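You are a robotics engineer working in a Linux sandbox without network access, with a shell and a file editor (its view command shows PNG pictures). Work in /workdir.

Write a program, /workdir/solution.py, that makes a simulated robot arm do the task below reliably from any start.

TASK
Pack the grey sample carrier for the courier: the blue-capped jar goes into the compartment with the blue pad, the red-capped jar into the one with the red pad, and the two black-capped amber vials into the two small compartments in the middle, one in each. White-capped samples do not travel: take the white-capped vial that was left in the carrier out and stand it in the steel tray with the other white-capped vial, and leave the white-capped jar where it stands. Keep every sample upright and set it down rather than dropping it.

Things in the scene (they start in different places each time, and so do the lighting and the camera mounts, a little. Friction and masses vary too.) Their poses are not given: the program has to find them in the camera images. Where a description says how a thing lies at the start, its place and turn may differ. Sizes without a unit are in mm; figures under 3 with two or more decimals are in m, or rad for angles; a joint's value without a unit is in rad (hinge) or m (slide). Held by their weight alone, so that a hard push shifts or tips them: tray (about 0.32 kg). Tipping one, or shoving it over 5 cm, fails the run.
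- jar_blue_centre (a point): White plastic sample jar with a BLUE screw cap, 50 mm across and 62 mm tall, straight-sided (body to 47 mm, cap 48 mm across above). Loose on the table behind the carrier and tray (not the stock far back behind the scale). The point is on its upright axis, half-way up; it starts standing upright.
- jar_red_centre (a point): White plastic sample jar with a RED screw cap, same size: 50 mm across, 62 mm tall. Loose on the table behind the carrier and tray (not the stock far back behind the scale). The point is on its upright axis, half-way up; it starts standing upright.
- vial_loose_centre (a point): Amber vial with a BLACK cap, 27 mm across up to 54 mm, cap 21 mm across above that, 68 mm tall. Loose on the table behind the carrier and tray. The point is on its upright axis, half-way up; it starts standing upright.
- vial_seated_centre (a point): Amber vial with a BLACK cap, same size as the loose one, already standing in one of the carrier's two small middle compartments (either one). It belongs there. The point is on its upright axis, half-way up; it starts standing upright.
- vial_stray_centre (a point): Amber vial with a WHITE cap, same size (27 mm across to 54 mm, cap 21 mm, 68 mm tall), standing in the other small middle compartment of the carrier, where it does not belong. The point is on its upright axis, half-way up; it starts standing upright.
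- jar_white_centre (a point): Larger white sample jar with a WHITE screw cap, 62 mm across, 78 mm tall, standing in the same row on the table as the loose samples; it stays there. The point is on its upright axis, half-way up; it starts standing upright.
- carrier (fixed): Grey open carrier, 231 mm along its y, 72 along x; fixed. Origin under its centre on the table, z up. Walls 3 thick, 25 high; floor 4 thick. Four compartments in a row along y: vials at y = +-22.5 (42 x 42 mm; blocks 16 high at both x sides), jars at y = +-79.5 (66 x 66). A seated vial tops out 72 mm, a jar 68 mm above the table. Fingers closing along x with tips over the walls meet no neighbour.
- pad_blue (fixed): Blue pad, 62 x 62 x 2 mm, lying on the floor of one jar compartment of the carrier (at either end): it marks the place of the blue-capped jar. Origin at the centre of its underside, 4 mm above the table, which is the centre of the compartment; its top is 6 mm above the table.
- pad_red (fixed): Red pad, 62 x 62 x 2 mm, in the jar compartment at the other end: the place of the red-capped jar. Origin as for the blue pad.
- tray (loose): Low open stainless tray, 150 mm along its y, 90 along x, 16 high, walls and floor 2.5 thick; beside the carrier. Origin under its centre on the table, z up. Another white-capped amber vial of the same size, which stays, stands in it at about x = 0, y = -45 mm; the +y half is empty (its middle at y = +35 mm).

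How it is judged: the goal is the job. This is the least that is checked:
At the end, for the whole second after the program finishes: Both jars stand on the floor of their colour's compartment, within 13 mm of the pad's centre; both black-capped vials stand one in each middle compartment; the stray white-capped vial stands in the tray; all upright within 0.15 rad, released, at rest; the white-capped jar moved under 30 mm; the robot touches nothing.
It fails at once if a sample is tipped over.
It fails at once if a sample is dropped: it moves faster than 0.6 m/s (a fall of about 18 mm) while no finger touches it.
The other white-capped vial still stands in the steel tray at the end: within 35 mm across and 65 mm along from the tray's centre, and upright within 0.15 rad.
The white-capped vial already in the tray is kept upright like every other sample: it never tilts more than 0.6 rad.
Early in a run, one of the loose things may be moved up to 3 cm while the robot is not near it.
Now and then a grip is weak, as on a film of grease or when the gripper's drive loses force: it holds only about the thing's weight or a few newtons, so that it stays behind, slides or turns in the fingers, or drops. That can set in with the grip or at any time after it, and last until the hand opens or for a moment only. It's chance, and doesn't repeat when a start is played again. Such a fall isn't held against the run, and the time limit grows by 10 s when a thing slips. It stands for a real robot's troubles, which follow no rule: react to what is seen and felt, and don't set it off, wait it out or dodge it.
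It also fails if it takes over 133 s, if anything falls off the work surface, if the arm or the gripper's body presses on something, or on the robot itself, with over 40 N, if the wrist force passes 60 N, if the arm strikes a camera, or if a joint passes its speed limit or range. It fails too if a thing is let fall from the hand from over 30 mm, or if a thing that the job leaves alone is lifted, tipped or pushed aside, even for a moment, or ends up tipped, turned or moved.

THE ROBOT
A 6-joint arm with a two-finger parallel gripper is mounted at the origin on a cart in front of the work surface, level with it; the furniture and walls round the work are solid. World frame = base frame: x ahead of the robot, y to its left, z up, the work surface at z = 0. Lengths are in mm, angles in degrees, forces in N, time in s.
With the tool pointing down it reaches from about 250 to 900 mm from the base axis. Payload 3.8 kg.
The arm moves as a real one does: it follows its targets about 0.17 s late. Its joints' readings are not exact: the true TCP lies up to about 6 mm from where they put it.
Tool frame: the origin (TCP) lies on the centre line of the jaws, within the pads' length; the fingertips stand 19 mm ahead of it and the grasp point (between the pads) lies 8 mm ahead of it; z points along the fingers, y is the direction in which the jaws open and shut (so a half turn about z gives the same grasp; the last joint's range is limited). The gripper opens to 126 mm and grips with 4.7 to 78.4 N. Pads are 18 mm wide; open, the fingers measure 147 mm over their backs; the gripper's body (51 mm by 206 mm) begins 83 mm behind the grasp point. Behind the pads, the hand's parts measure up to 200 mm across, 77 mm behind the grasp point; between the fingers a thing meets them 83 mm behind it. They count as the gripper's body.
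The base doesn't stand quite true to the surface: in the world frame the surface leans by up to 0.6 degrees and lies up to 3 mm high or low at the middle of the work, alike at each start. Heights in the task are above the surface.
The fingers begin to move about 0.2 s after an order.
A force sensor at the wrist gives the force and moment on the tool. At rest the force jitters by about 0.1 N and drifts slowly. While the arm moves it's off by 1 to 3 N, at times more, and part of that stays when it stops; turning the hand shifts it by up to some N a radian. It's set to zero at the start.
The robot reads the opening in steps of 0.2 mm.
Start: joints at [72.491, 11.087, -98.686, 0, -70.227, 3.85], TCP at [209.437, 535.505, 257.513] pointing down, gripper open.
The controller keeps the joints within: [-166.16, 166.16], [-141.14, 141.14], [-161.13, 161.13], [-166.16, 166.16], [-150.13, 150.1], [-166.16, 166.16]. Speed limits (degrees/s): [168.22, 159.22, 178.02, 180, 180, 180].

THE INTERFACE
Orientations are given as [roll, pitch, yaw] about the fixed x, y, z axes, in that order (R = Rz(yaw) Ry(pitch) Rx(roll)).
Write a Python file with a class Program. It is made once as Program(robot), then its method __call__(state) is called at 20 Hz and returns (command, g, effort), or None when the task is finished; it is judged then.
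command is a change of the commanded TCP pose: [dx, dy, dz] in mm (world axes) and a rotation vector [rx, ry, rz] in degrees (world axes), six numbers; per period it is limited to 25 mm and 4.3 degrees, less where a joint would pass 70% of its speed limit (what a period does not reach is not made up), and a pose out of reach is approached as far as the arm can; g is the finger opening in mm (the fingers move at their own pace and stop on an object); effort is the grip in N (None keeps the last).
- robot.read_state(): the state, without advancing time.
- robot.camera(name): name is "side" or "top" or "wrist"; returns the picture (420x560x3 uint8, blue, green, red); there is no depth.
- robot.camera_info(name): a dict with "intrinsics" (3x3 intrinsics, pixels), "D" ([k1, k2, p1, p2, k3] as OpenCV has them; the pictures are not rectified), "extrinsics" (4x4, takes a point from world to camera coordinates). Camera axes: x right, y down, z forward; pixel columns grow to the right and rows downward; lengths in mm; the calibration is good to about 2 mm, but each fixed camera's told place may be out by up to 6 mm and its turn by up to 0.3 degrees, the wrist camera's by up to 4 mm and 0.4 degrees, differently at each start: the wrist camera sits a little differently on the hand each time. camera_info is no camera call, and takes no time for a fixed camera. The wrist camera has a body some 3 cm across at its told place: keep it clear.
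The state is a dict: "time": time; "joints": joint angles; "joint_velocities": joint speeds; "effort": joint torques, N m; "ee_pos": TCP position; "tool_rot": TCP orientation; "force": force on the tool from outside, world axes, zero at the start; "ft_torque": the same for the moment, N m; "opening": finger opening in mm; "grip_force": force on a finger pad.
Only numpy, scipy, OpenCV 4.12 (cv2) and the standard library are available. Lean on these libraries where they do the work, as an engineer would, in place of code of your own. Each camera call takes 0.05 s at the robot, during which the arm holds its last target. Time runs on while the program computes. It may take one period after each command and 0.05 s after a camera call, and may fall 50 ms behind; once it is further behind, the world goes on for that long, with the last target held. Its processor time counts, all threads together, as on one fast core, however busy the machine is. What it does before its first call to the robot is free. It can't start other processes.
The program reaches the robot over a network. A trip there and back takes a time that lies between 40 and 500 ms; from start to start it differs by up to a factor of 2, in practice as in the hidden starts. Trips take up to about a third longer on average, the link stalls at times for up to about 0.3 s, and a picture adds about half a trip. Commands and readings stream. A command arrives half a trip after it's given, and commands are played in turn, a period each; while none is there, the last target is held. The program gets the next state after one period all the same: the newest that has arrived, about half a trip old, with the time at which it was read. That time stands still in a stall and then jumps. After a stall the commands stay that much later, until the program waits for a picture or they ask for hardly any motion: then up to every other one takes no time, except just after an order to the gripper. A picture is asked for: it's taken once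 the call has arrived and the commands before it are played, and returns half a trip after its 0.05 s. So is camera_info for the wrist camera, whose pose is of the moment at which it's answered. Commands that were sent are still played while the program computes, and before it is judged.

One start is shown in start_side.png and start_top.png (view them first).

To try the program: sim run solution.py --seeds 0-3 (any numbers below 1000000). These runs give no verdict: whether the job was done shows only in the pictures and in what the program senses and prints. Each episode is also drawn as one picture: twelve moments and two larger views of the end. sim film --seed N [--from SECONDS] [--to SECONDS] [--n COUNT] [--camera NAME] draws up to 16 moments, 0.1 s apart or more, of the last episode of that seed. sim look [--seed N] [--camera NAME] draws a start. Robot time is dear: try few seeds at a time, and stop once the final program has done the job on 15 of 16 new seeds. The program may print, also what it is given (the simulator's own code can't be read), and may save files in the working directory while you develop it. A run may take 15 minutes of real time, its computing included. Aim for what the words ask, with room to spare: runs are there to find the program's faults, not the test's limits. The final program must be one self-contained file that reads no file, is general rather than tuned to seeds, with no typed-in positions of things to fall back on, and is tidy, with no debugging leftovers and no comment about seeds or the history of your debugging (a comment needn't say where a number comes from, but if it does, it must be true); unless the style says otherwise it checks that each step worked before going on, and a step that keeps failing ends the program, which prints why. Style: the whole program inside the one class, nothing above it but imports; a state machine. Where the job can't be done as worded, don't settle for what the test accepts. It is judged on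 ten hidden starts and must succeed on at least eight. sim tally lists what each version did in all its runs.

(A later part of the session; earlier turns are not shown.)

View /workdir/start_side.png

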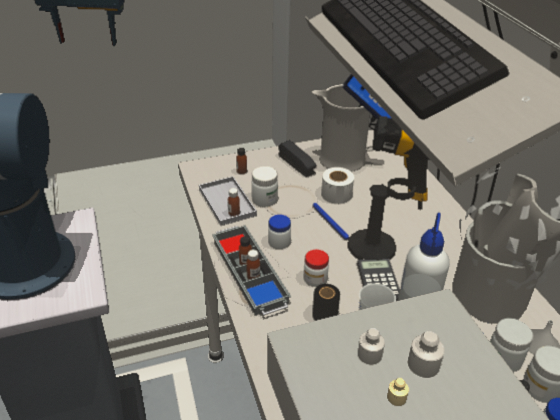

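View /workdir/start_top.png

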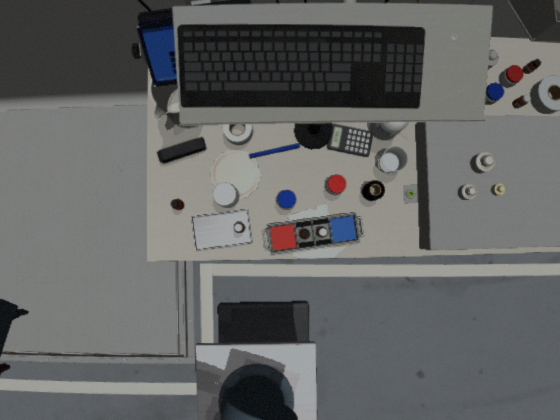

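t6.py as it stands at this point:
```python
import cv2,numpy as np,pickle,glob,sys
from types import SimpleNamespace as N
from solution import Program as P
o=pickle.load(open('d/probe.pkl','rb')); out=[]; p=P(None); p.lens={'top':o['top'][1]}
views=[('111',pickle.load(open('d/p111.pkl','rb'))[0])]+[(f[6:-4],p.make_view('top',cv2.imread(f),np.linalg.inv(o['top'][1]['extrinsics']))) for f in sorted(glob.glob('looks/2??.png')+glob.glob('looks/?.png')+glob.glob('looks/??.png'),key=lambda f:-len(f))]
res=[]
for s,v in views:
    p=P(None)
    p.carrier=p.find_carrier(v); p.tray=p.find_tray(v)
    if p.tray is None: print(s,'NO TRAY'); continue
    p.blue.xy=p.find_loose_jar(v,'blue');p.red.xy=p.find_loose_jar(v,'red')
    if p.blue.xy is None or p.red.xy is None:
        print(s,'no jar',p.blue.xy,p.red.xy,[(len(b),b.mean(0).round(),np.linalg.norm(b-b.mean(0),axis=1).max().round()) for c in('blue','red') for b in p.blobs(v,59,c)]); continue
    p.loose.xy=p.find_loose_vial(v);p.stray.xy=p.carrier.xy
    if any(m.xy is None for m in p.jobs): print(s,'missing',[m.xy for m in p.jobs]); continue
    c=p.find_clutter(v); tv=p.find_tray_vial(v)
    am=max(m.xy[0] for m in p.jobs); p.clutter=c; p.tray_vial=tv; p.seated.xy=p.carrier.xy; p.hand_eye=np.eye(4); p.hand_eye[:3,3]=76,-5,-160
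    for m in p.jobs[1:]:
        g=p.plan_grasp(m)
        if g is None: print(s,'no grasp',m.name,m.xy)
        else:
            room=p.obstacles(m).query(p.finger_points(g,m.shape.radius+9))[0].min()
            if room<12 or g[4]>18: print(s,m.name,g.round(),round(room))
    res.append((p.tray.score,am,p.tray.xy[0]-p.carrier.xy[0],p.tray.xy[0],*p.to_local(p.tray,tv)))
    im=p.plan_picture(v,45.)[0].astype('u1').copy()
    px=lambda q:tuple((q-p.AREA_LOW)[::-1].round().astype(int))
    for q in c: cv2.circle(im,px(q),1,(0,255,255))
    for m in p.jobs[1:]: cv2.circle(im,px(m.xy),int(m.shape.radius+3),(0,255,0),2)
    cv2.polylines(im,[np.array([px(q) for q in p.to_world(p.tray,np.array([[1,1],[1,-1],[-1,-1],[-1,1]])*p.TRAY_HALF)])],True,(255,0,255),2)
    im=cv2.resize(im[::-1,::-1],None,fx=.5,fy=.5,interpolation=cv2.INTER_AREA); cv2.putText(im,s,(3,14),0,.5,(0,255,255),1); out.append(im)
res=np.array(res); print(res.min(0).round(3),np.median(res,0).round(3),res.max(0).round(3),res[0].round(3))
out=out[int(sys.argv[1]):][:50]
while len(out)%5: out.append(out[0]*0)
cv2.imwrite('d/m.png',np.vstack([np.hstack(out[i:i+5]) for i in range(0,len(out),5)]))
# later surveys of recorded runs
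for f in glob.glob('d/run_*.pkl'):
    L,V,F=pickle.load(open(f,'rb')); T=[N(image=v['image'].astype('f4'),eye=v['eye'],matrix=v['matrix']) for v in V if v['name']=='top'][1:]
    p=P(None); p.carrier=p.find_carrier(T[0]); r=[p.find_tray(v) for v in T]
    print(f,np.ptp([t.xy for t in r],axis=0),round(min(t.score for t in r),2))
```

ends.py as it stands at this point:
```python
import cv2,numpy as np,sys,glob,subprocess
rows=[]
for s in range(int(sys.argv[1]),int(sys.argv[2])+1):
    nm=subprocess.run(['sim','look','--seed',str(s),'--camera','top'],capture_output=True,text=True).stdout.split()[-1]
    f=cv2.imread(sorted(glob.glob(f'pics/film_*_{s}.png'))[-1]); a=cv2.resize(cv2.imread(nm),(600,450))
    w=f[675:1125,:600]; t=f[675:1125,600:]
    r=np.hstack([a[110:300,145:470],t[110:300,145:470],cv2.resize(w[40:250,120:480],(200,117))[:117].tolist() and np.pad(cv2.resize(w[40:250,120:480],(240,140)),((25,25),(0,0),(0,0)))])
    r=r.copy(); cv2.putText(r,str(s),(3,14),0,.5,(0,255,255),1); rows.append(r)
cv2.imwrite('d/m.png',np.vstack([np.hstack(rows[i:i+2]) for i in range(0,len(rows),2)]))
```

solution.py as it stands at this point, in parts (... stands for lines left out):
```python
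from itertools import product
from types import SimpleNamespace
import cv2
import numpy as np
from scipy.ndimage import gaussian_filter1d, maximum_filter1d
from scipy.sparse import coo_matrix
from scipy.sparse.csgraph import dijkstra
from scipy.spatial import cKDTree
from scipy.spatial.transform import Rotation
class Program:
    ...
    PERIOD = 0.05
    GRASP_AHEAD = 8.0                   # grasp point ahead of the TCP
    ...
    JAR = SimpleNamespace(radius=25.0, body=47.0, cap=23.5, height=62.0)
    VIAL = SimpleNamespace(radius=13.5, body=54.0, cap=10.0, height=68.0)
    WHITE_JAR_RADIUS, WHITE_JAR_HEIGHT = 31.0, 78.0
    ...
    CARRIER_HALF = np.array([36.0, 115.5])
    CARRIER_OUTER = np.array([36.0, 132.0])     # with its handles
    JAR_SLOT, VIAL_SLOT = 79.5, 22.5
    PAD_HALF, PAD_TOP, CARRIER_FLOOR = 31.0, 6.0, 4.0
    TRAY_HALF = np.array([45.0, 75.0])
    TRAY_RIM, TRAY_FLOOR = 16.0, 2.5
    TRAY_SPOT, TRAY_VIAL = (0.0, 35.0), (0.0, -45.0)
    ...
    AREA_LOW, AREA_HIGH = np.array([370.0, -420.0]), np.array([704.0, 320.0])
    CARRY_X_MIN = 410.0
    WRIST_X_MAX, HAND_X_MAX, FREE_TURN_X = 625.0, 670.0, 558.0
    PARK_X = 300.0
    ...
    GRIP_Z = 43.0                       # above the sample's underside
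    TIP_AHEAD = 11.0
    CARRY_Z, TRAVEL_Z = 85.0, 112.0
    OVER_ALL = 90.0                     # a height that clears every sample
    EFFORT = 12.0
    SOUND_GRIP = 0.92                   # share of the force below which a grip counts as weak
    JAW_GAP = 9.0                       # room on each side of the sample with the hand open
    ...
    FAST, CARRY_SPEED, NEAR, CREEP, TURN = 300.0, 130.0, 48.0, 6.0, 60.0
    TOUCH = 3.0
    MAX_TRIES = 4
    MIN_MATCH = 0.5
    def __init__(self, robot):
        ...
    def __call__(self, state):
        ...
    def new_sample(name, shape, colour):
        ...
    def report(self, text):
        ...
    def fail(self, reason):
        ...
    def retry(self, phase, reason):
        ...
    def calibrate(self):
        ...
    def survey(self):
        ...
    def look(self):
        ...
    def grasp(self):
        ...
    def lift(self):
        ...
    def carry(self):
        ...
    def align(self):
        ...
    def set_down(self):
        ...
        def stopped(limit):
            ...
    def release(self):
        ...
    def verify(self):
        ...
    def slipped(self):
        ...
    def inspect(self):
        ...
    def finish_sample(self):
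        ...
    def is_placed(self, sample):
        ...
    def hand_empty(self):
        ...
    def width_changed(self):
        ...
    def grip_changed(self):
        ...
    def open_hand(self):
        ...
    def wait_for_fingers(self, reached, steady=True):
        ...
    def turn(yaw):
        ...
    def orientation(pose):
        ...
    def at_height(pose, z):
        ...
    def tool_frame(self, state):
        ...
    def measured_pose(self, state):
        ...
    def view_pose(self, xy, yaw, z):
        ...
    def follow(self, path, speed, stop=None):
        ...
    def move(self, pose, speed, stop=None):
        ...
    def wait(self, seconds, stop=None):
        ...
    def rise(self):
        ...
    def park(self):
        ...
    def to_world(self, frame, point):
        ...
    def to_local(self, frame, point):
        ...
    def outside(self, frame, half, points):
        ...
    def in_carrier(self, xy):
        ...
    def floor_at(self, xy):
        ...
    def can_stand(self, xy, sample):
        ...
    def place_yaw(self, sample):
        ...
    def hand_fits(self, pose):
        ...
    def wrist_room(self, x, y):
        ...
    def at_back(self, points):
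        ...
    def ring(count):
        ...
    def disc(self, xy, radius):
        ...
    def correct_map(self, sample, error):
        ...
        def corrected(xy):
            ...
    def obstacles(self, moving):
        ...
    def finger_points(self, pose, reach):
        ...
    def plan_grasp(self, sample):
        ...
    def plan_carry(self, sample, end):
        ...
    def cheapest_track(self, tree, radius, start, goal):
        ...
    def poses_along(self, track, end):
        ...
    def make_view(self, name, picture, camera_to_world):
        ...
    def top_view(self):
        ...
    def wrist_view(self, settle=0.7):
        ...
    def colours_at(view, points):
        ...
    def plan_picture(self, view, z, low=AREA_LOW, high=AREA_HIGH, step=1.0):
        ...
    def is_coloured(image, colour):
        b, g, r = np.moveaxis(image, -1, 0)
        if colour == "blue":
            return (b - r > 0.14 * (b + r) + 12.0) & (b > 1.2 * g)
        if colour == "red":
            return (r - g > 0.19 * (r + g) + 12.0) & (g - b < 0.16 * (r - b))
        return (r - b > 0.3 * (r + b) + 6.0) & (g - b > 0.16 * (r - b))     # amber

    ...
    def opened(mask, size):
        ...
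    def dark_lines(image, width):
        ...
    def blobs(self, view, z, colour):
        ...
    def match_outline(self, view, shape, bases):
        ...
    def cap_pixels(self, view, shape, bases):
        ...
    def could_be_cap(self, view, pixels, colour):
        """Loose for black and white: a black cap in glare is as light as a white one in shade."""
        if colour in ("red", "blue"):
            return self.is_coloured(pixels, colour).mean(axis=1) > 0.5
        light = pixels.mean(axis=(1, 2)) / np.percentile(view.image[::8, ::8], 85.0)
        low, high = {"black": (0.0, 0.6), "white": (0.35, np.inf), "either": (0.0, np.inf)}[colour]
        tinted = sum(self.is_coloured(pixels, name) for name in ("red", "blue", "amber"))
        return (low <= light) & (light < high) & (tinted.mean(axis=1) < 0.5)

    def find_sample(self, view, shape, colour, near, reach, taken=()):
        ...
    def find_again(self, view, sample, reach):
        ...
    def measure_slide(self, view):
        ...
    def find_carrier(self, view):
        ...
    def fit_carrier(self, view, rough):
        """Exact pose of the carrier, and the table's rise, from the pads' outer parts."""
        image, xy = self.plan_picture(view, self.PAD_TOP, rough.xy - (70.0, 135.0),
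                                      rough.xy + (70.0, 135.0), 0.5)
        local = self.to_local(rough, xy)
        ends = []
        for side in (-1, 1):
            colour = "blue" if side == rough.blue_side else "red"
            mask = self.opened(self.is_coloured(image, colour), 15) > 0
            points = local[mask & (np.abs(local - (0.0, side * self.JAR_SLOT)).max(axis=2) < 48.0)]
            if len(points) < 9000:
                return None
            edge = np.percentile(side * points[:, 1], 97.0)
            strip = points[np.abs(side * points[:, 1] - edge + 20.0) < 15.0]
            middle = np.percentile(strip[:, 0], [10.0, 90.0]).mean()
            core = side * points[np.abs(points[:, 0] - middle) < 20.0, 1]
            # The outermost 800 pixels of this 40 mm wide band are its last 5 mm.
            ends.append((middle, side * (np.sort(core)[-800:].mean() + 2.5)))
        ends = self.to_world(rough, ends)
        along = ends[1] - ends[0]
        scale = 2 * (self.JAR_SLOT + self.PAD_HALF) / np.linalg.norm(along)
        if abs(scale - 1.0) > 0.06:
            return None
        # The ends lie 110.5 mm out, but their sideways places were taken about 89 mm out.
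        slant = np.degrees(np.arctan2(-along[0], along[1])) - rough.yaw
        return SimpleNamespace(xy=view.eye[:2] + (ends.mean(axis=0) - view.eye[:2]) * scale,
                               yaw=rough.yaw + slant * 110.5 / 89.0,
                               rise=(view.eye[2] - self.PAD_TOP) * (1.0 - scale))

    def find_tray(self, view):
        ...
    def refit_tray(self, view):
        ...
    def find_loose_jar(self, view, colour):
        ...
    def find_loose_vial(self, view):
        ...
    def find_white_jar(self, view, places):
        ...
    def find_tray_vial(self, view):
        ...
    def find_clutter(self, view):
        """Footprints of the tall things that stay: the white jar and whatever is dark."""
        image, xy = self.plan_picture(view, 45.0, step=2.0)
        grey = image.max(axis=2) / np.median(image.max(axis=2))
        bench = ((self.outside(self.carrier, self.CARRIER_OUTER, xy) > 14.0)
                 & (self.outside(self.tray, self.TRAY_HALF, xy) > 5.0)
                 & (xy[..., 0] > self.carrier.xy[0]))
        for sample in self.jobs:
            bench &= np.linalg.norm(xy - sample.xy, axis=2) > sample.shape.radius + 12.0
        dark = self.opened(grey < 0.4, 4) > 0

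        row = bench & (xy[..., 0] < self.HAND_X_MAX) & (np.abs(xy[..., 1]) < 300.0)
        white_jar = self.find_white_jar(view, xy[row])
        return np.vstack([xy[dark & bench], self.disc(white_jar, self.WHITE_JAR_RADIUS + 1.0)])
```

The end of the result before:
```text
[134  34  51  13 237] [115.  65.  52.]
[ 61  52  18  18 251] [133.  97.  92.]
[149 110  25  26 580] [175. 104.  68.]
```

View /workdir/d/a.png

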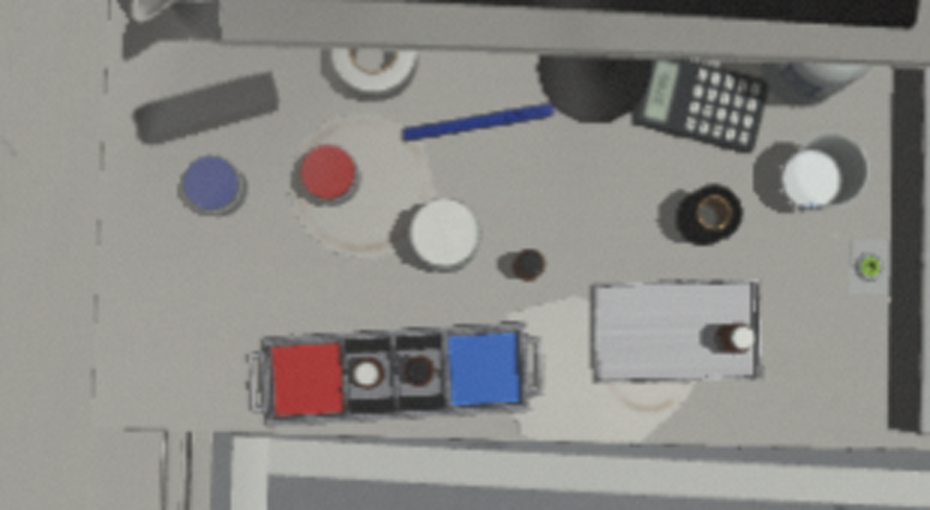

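```bash
cd /workdir; python3 - <<'E'
s=open('solution.py').read()
def R(a,b):
    global s
    assert s.count(a)==1,a
    s=s.replace(a,b)
R("return (b - r > 0.14 * (b + r) + 12.0) & (b > 1.2 * g)","return b - np.maximum(r, g) > 0.06 * (b + r) + 10.0")
R("(r - g > 0.19 * (r + g) + 12.0)","(r - g > 0.12 * (r + g) + 10.0)")
R('"black": (0.0, 0.6)','"black": (0.0, 0.75)')
R('''        dark = self.opened(grey < 0.4, 4) > 0
''','''        # Glare turns the top of a black thing grey, so grey counts next to black.
        black = self.opened((grey < 0.42) & bench, 2)
        near_black = cv2.dilate(black, cv2.getStructuringElement(cv2.MORPH_ELLIPSE, (21, 21))) > 0
        dark = self.opened((grey < 0.62) & near_black, 5) > 0
''')
open('solution.py','w').write(s)
E
rm d/m.png d/s.png; python3 t6.py 50 >/dev/null; cp d/m.png d/s.png; python3 t6.py 0 | grep -v run_
cat > t7.py <<'E'
import pickle,glob,numpy as np
from types import SimpleNamespace as N
from solution import Program as P
for f in glob.glob('d/run_*.pkl'):
    L,V,F=pickle.load(open(f,'rb')); vw=lambda v:N(image=v['image'].astype('f4'),eye=v['eye'],matrix=v['matrix'])
    p=P(None); c=p.find_carrier(vw(V[0])); r=[p.fit_carrier(vw(v),c) for v in V[1:3]]
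    p.carrier=c; p.tray=p.find_tray(vw(V[0])); e=[]
    for j,sh,base,turn,sc in F:
        v=V[j]
        if v['phase'] in('LOOK','RELEASE','INSPECT') and v['sample']:
            col='either' if sh.radius<20 else 'blue' if p.could_be_cap(vw(v),p.cap_pixels(vw(v),sh,base[None]),'blue')[0] else 'red'
            if v['phase']!='INSPECT' and sh.radius<20: col='white' if 'stray' in v['sample'] else 'black'
            x=p.find_sample(vw(v),P.JAR if sh.radius>20 else P.VIAL,col,base[:2]+(3,-4),45. if v['phase']=='LOOK' and not p.in_carrier(base[:2]) else 12.)
            e.append(-1 if x is None else np.linalg.norm(x-base[:2]))
    print(f[6:10],[((k.xy-c.xy).round(1).tolist(),round(float(k.rise),1)) for k in r],np.round([min(e),max(e)],1))
E
python3 t7.py
```

View /workdir/d/s.png

View /workdir/d/m.png

```text
228 loose vial [ 600. -173.   43.  -34.   12.] 12
263 loose vial [647. 244.  43.   0.  24.] 16
275 loose vial [600.  -0.  43. -25.   6.] 11
219 red-capped jar [647. 235.  43.  17.  24.] 44
243 blue-capped jar [614. 167.  43.  25.  12.] 11
240 red-capped jar [630. -94.  43. -10.  18.] 9
[ 1.02000e-01  5.31113e+02 -4.85520e+01  4.14000e+02 -2.07800e+01
 -6.50000e+01] [ 3.22000e-01  5.89937e+02  5.49600e+00  4.62000e+02 -6.84000e-01
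 -3.89840e+01] [ 4.2200e-01  6.4653e+02  7.0372e+01  5.1400e+02  1.9652e+01 -2.4118e+01] [ 1.34000e-01  5.71466e+02  2.47680e+01  4.78000e+02  7.95300e+00
 -2.67310e+01]
6837 [([3.9, 3.9], 4.3), ([5.8, 3.9], 4.1)] [0. 0.]
4c76 [([9.4, -3.4], 0.7), ([8.2, 0.7], 0.4)] [0. 0.]
020d [([-1.9, 2.1], 1.8), ([1.2, -0.7], 1.4)] [0.  0.6]
5ef6 [([3.7, 4.8], 1.8), ([5.0, 2.8], 1.5)] [0. 0.]
890f [([1.6, -0.6], 4.1), ([2.0, -2.5], 4.4)] [0. 0.]
9cca [([-3.3, -0.5], 0.0), ([1.7, -2.4], -0.1)] [0.  0.7]
d3ea [([6.7, -5.7], 5.7), ([5.2, -5.4], 5.7)] [0. 0.]
2b4c [([-0.7, -5.5], 3.4), ([0.8, -2.8], 3.3)] [0. 0.]
d262 [([8.9, 1.6], -0.1), ([15.5, 0.3], -0.1)] [0. 0.]
80d6 [([7.3, -5.6], 3.1), ([6.7, -10.6], 3.1)] [0.  0.8]
73e6 [([9.4, 1.2], -1.2), ([9.4, 0.8], -1.4)] [0.  0.4]
594e [([2.1, 2.1], -1.0), ([2.0, -3.7], -1.0)] [0. 0.]
c6d7 [([4.8, 4.6], 4.2), ([5.1, 3.7], 4.1)] [0. 1.]
```

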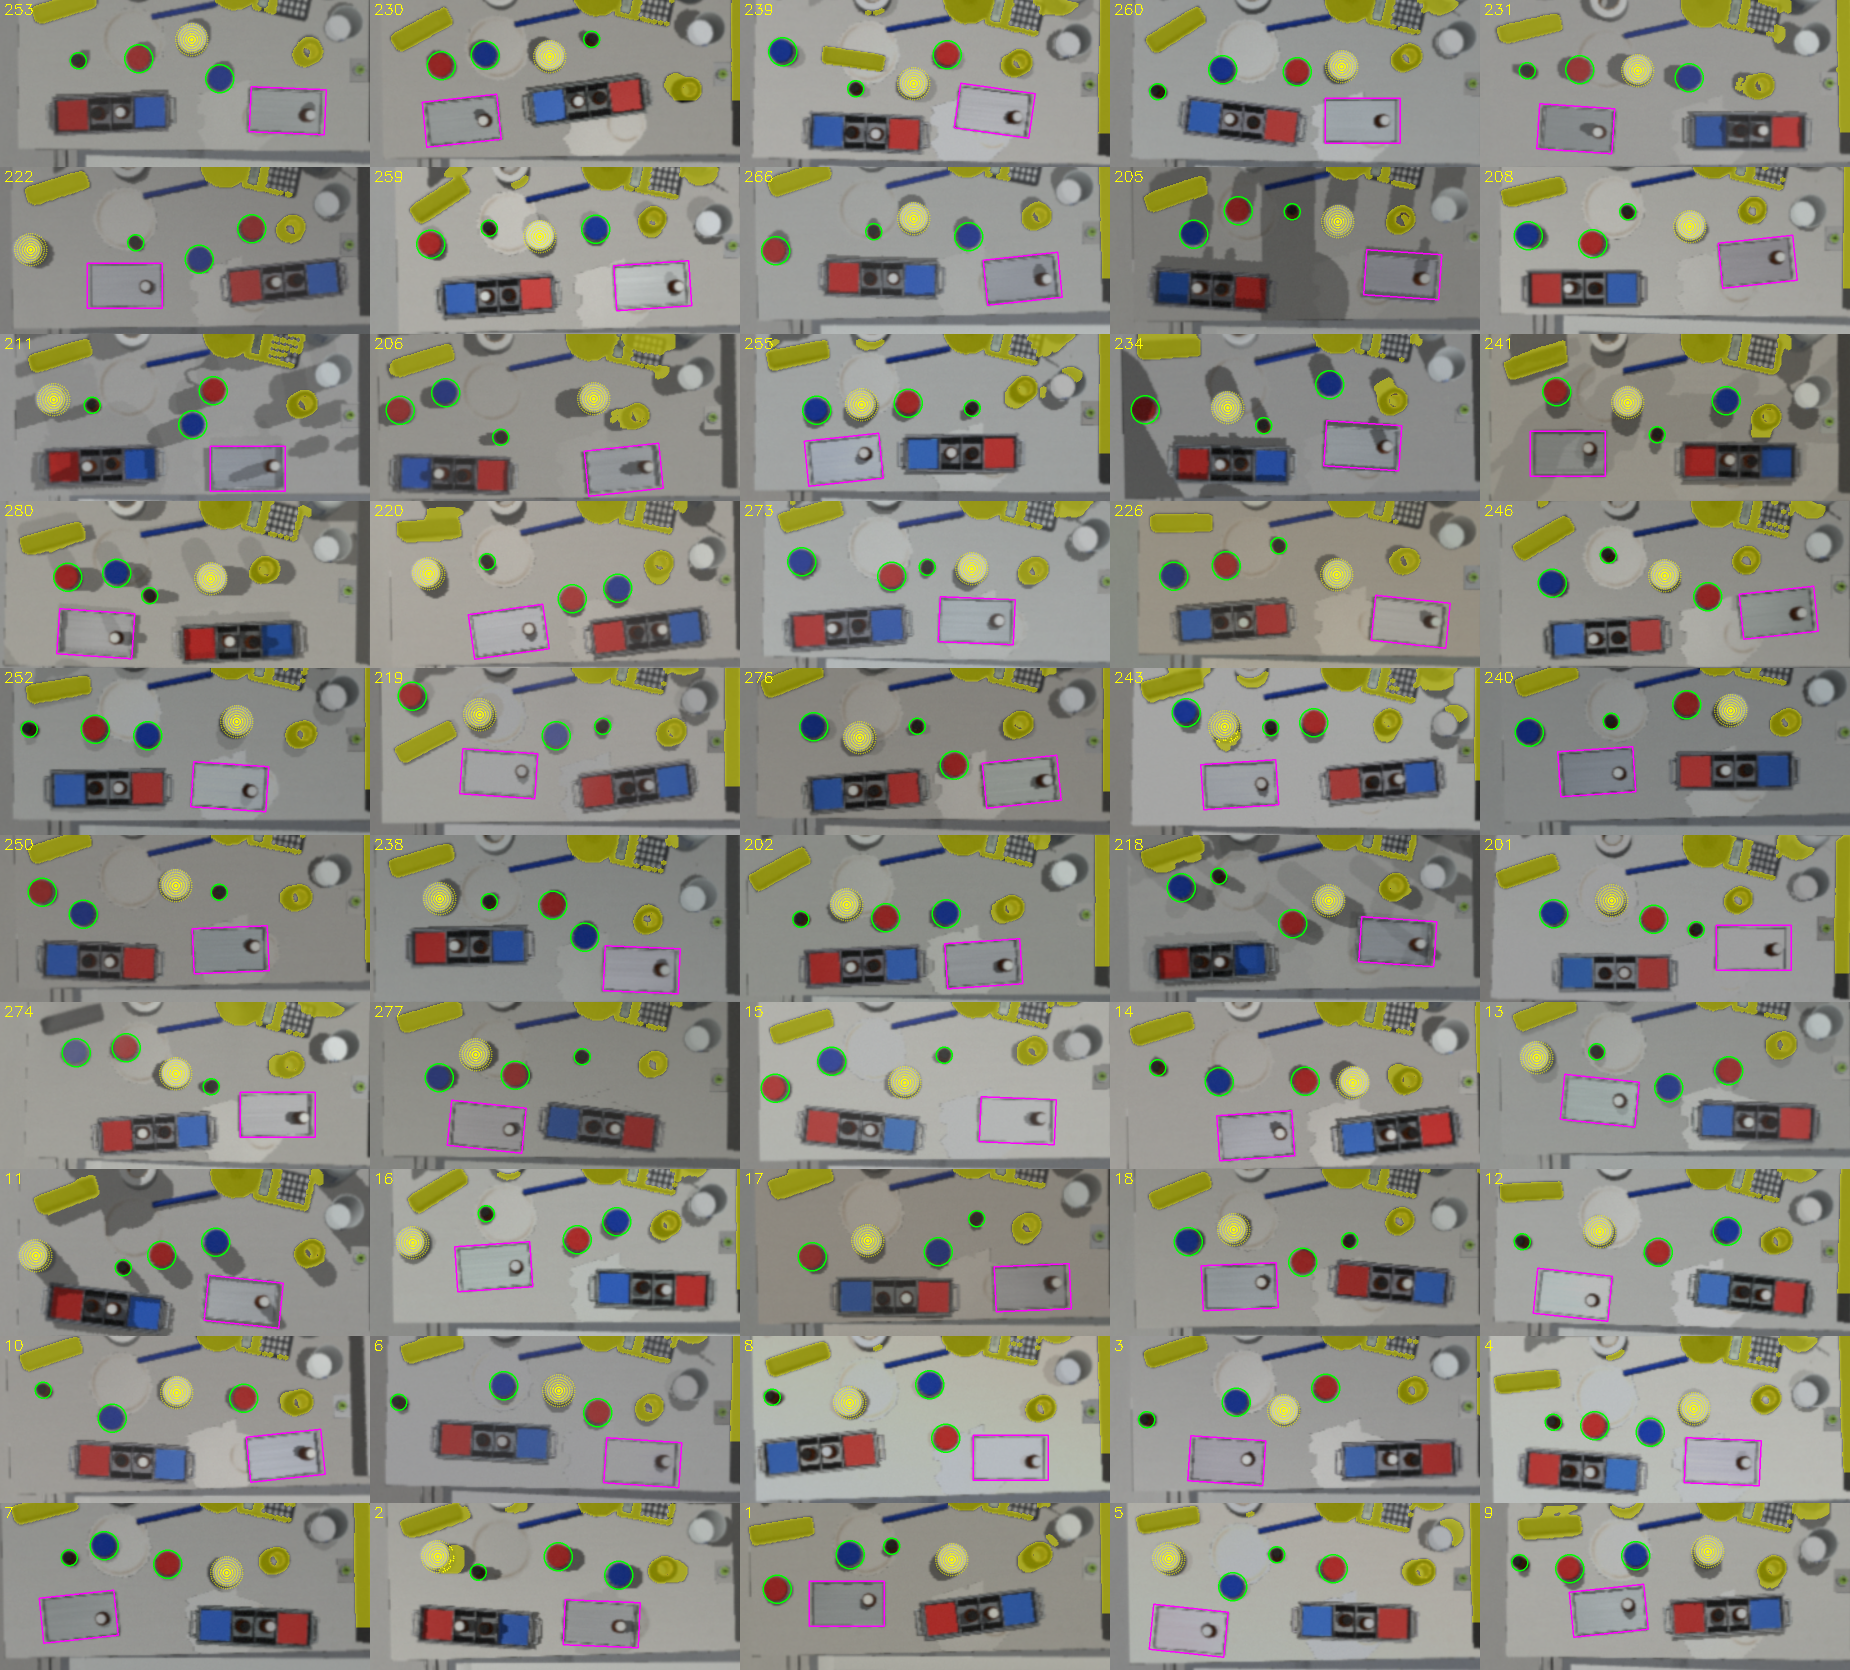

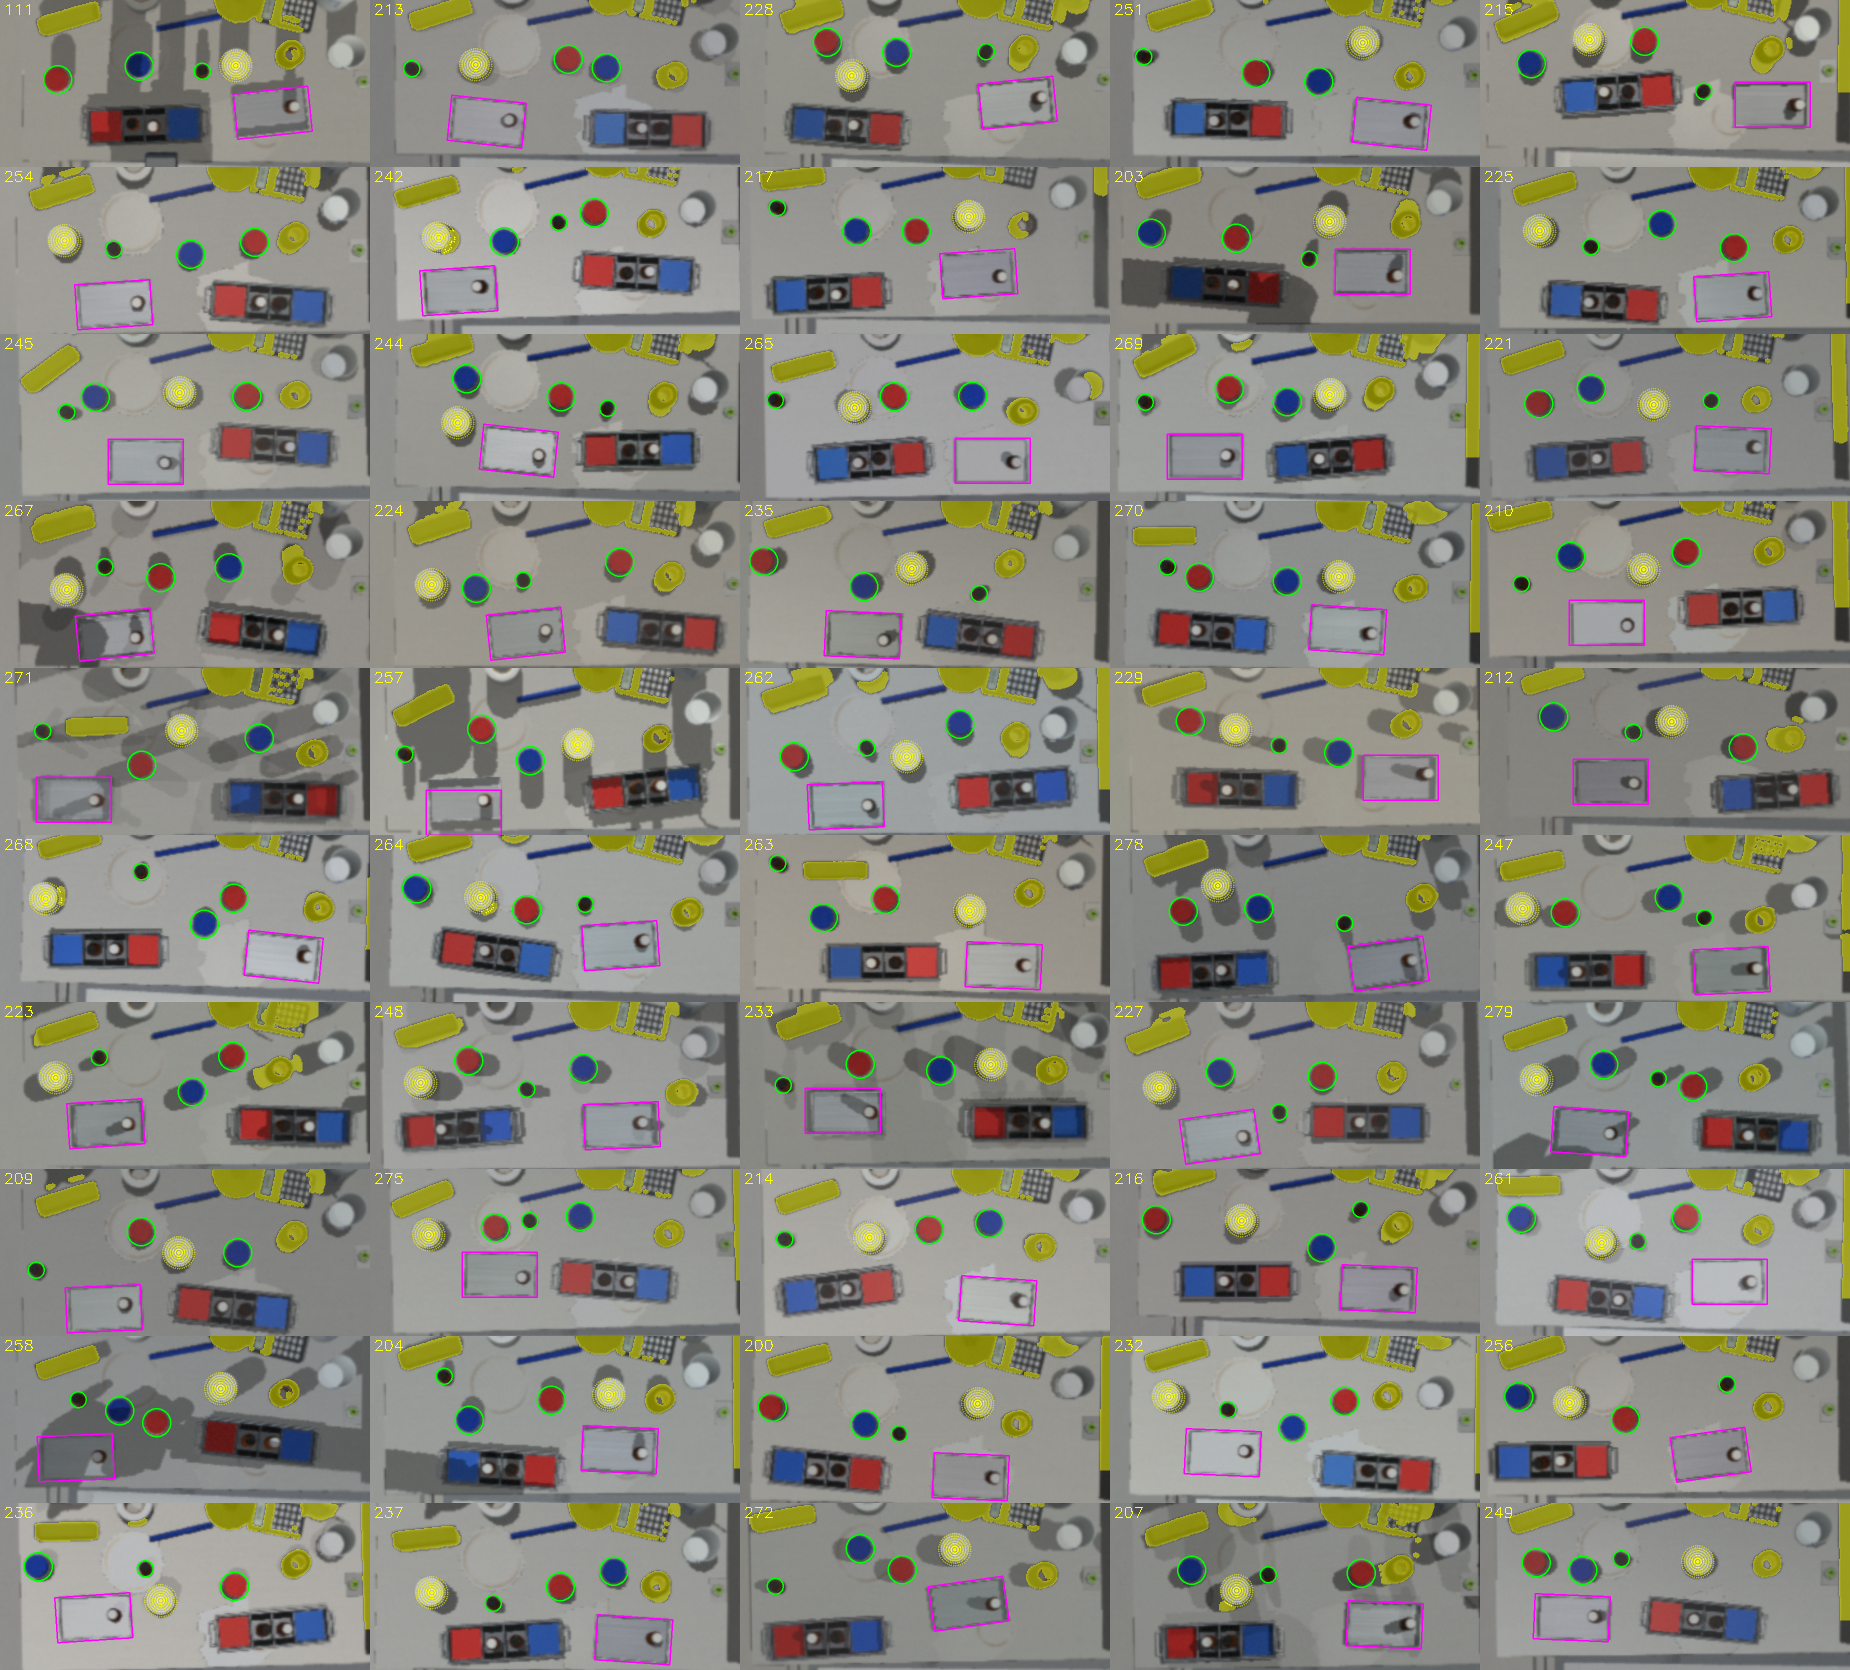

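```bash
cd /workdir; python3 - <<'E'
s=open('solution.py').read()
a='''are its last 5 mm.
            ends.append((middle, side * (np.sort(core)[-800:].mean() + 2.5)))'''
assert a in s
s=s.replace(a,'''are its last 5 mm; blur adds 0.5 mm.
            ends.append((middle, side * (np.sort(core)[-800:].mean() + 2.5 - 0.5)))''')
open('solution.py','w').write(s)
E
for s in 111 263 219 257 216; do sim run solution.py --seeds $s | grep -v '^1 run' ; done; sed -i 's/range(int(sys.argv\[1\]),int(sys.argv\[2\])+1)/map(int,sys.argv[1:])/; s/sorted(glob.glob(\(.*\)))\[-1\])/max(glob.glob(\1),key=lambda n:int(n.split("_")[1])))/' ends.py; python3 ends.py 111 263 219 257 216 216
```

View /workdir/d/m.png

```text
seed 111: ran (80.31 s, 0.47 s of it while the program computed)
  peaks (forces smoothed over 0.04 s; joint_speed as a share of its limit): {'wrist_N': 26.62, 'joint_speed': 0.36}
  printed:
      24.9 s  the stray vial stands in its place, 0.8 mm from the middle
      42.6 s  the loose vial stands in its place, 0.4 mm from the middle
      59.5 s  the red-capped jar stands in its place, 0.6 mm from the middle
      76.2 s  the blue-capped jar stands in its place, 0.7 mm from the middle
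      79.0 s  the carrier is packed
seed 111 drawn, picture: /workdir/pics/film_35_111.png
seed 263: ran (81.73 s, 0.37 s of it while the program computed)
  peaks (forces smoothed over 0.04 s; joint_speed as a share of its limit): {'wrist_N': 23.58, 'joint_speed': 0.69}
  printed:
      24.4 s  the stray vial stands in its place, 0.2 mm from the middle
      43.6 s  the loose vial stands in its place, 2.2 mm from the middle
      60.1 s  the blue-capped jar stands in its place, 1.7 mm from the middle
      77.5 s  the red-capped jar stands in its place, 2.4 mm from the middle
      80.4 s  the carrier is packed
seed 263 drawn, picture: /workdir/pics/film_36_263.png
seed 219: ran (106.17 s, 0.62 s of it while the program computed)
  peaks (forces smoothed over 0.04 s; joint_speed as a share of its limit): {'wrist_N': 22.47, 'joint_speed': 0.45}
  printed:
      26.5 s  the stray vial stands in its place, 1.0 mm from the middle
      34.3 s  weak grip on the loose vial: 3.5 N, slid 0 mm
      53.8 s  the loose vial stands in its place, 0.2 mm from the middle
      71.7 s  the blue-capped jar stands in its place, 0.4 mm from the middle
      82.7 s  the red-capped jar slipped out of the hand
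     102.1 s  the red-capped jar stands in its place, 0.2 mm from the middle
     104.8 s  the carrier is packed
seed 219 drawn, picture: /workdir/pics/film_37_219.png
seed 257: ran (90.28 s, 0.41 s of it while the program computed)
  peaks (forces smoothed over 0.04 s; joint_speed as a share of its limit): {'wrist_N': 25.92, 'joint_speed': 0.47}
  printed:
      28.0 s  the stray vial stands in its place, 1.5 mm from the middle
      48.0 s  the loose vial stands in its place, 1.0 mm from the middle
      67.4 s  the red-capped jar stands in its place, 0.0 mm from the middle
      86.1 s  the blue-capped jar stands in its place, 0.2 mm from the middle
      88.9 s  the carrier is packed
seed 257 drawn, picture: /workdir/pics/film_38_257.png
seed 216: ran (108.38 s, 0.44 s of it while the program computed)
  peaks (forces smoothed over 0.04 s; joint_speed as a share of its limit): {'wrist_N': 25.46, 'joint_speed': 0.38}
  printed:
      14.1 s  weak grip on the stray vial: 1.8 N, slid 0 mm
      35.4 s  the stray vial stands in its place, 1.5 mm from the middle
      55.1 s  the loose vial stands in its place, 0.9 mm from the middle
      62.9 s  weak grip on the blue-capped jar: 3.8 N, slid 0 mm
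      85.0 s  the blue-capped jar stands in its place, 1.1 mm from the middle
     104.2 s  the red-capped jar stands in its place, 0.8 mm from the middle
     107.0 s  the carrier is packed
seed 216 drawn, picture: /workdir/pics/film_39_216.png
```

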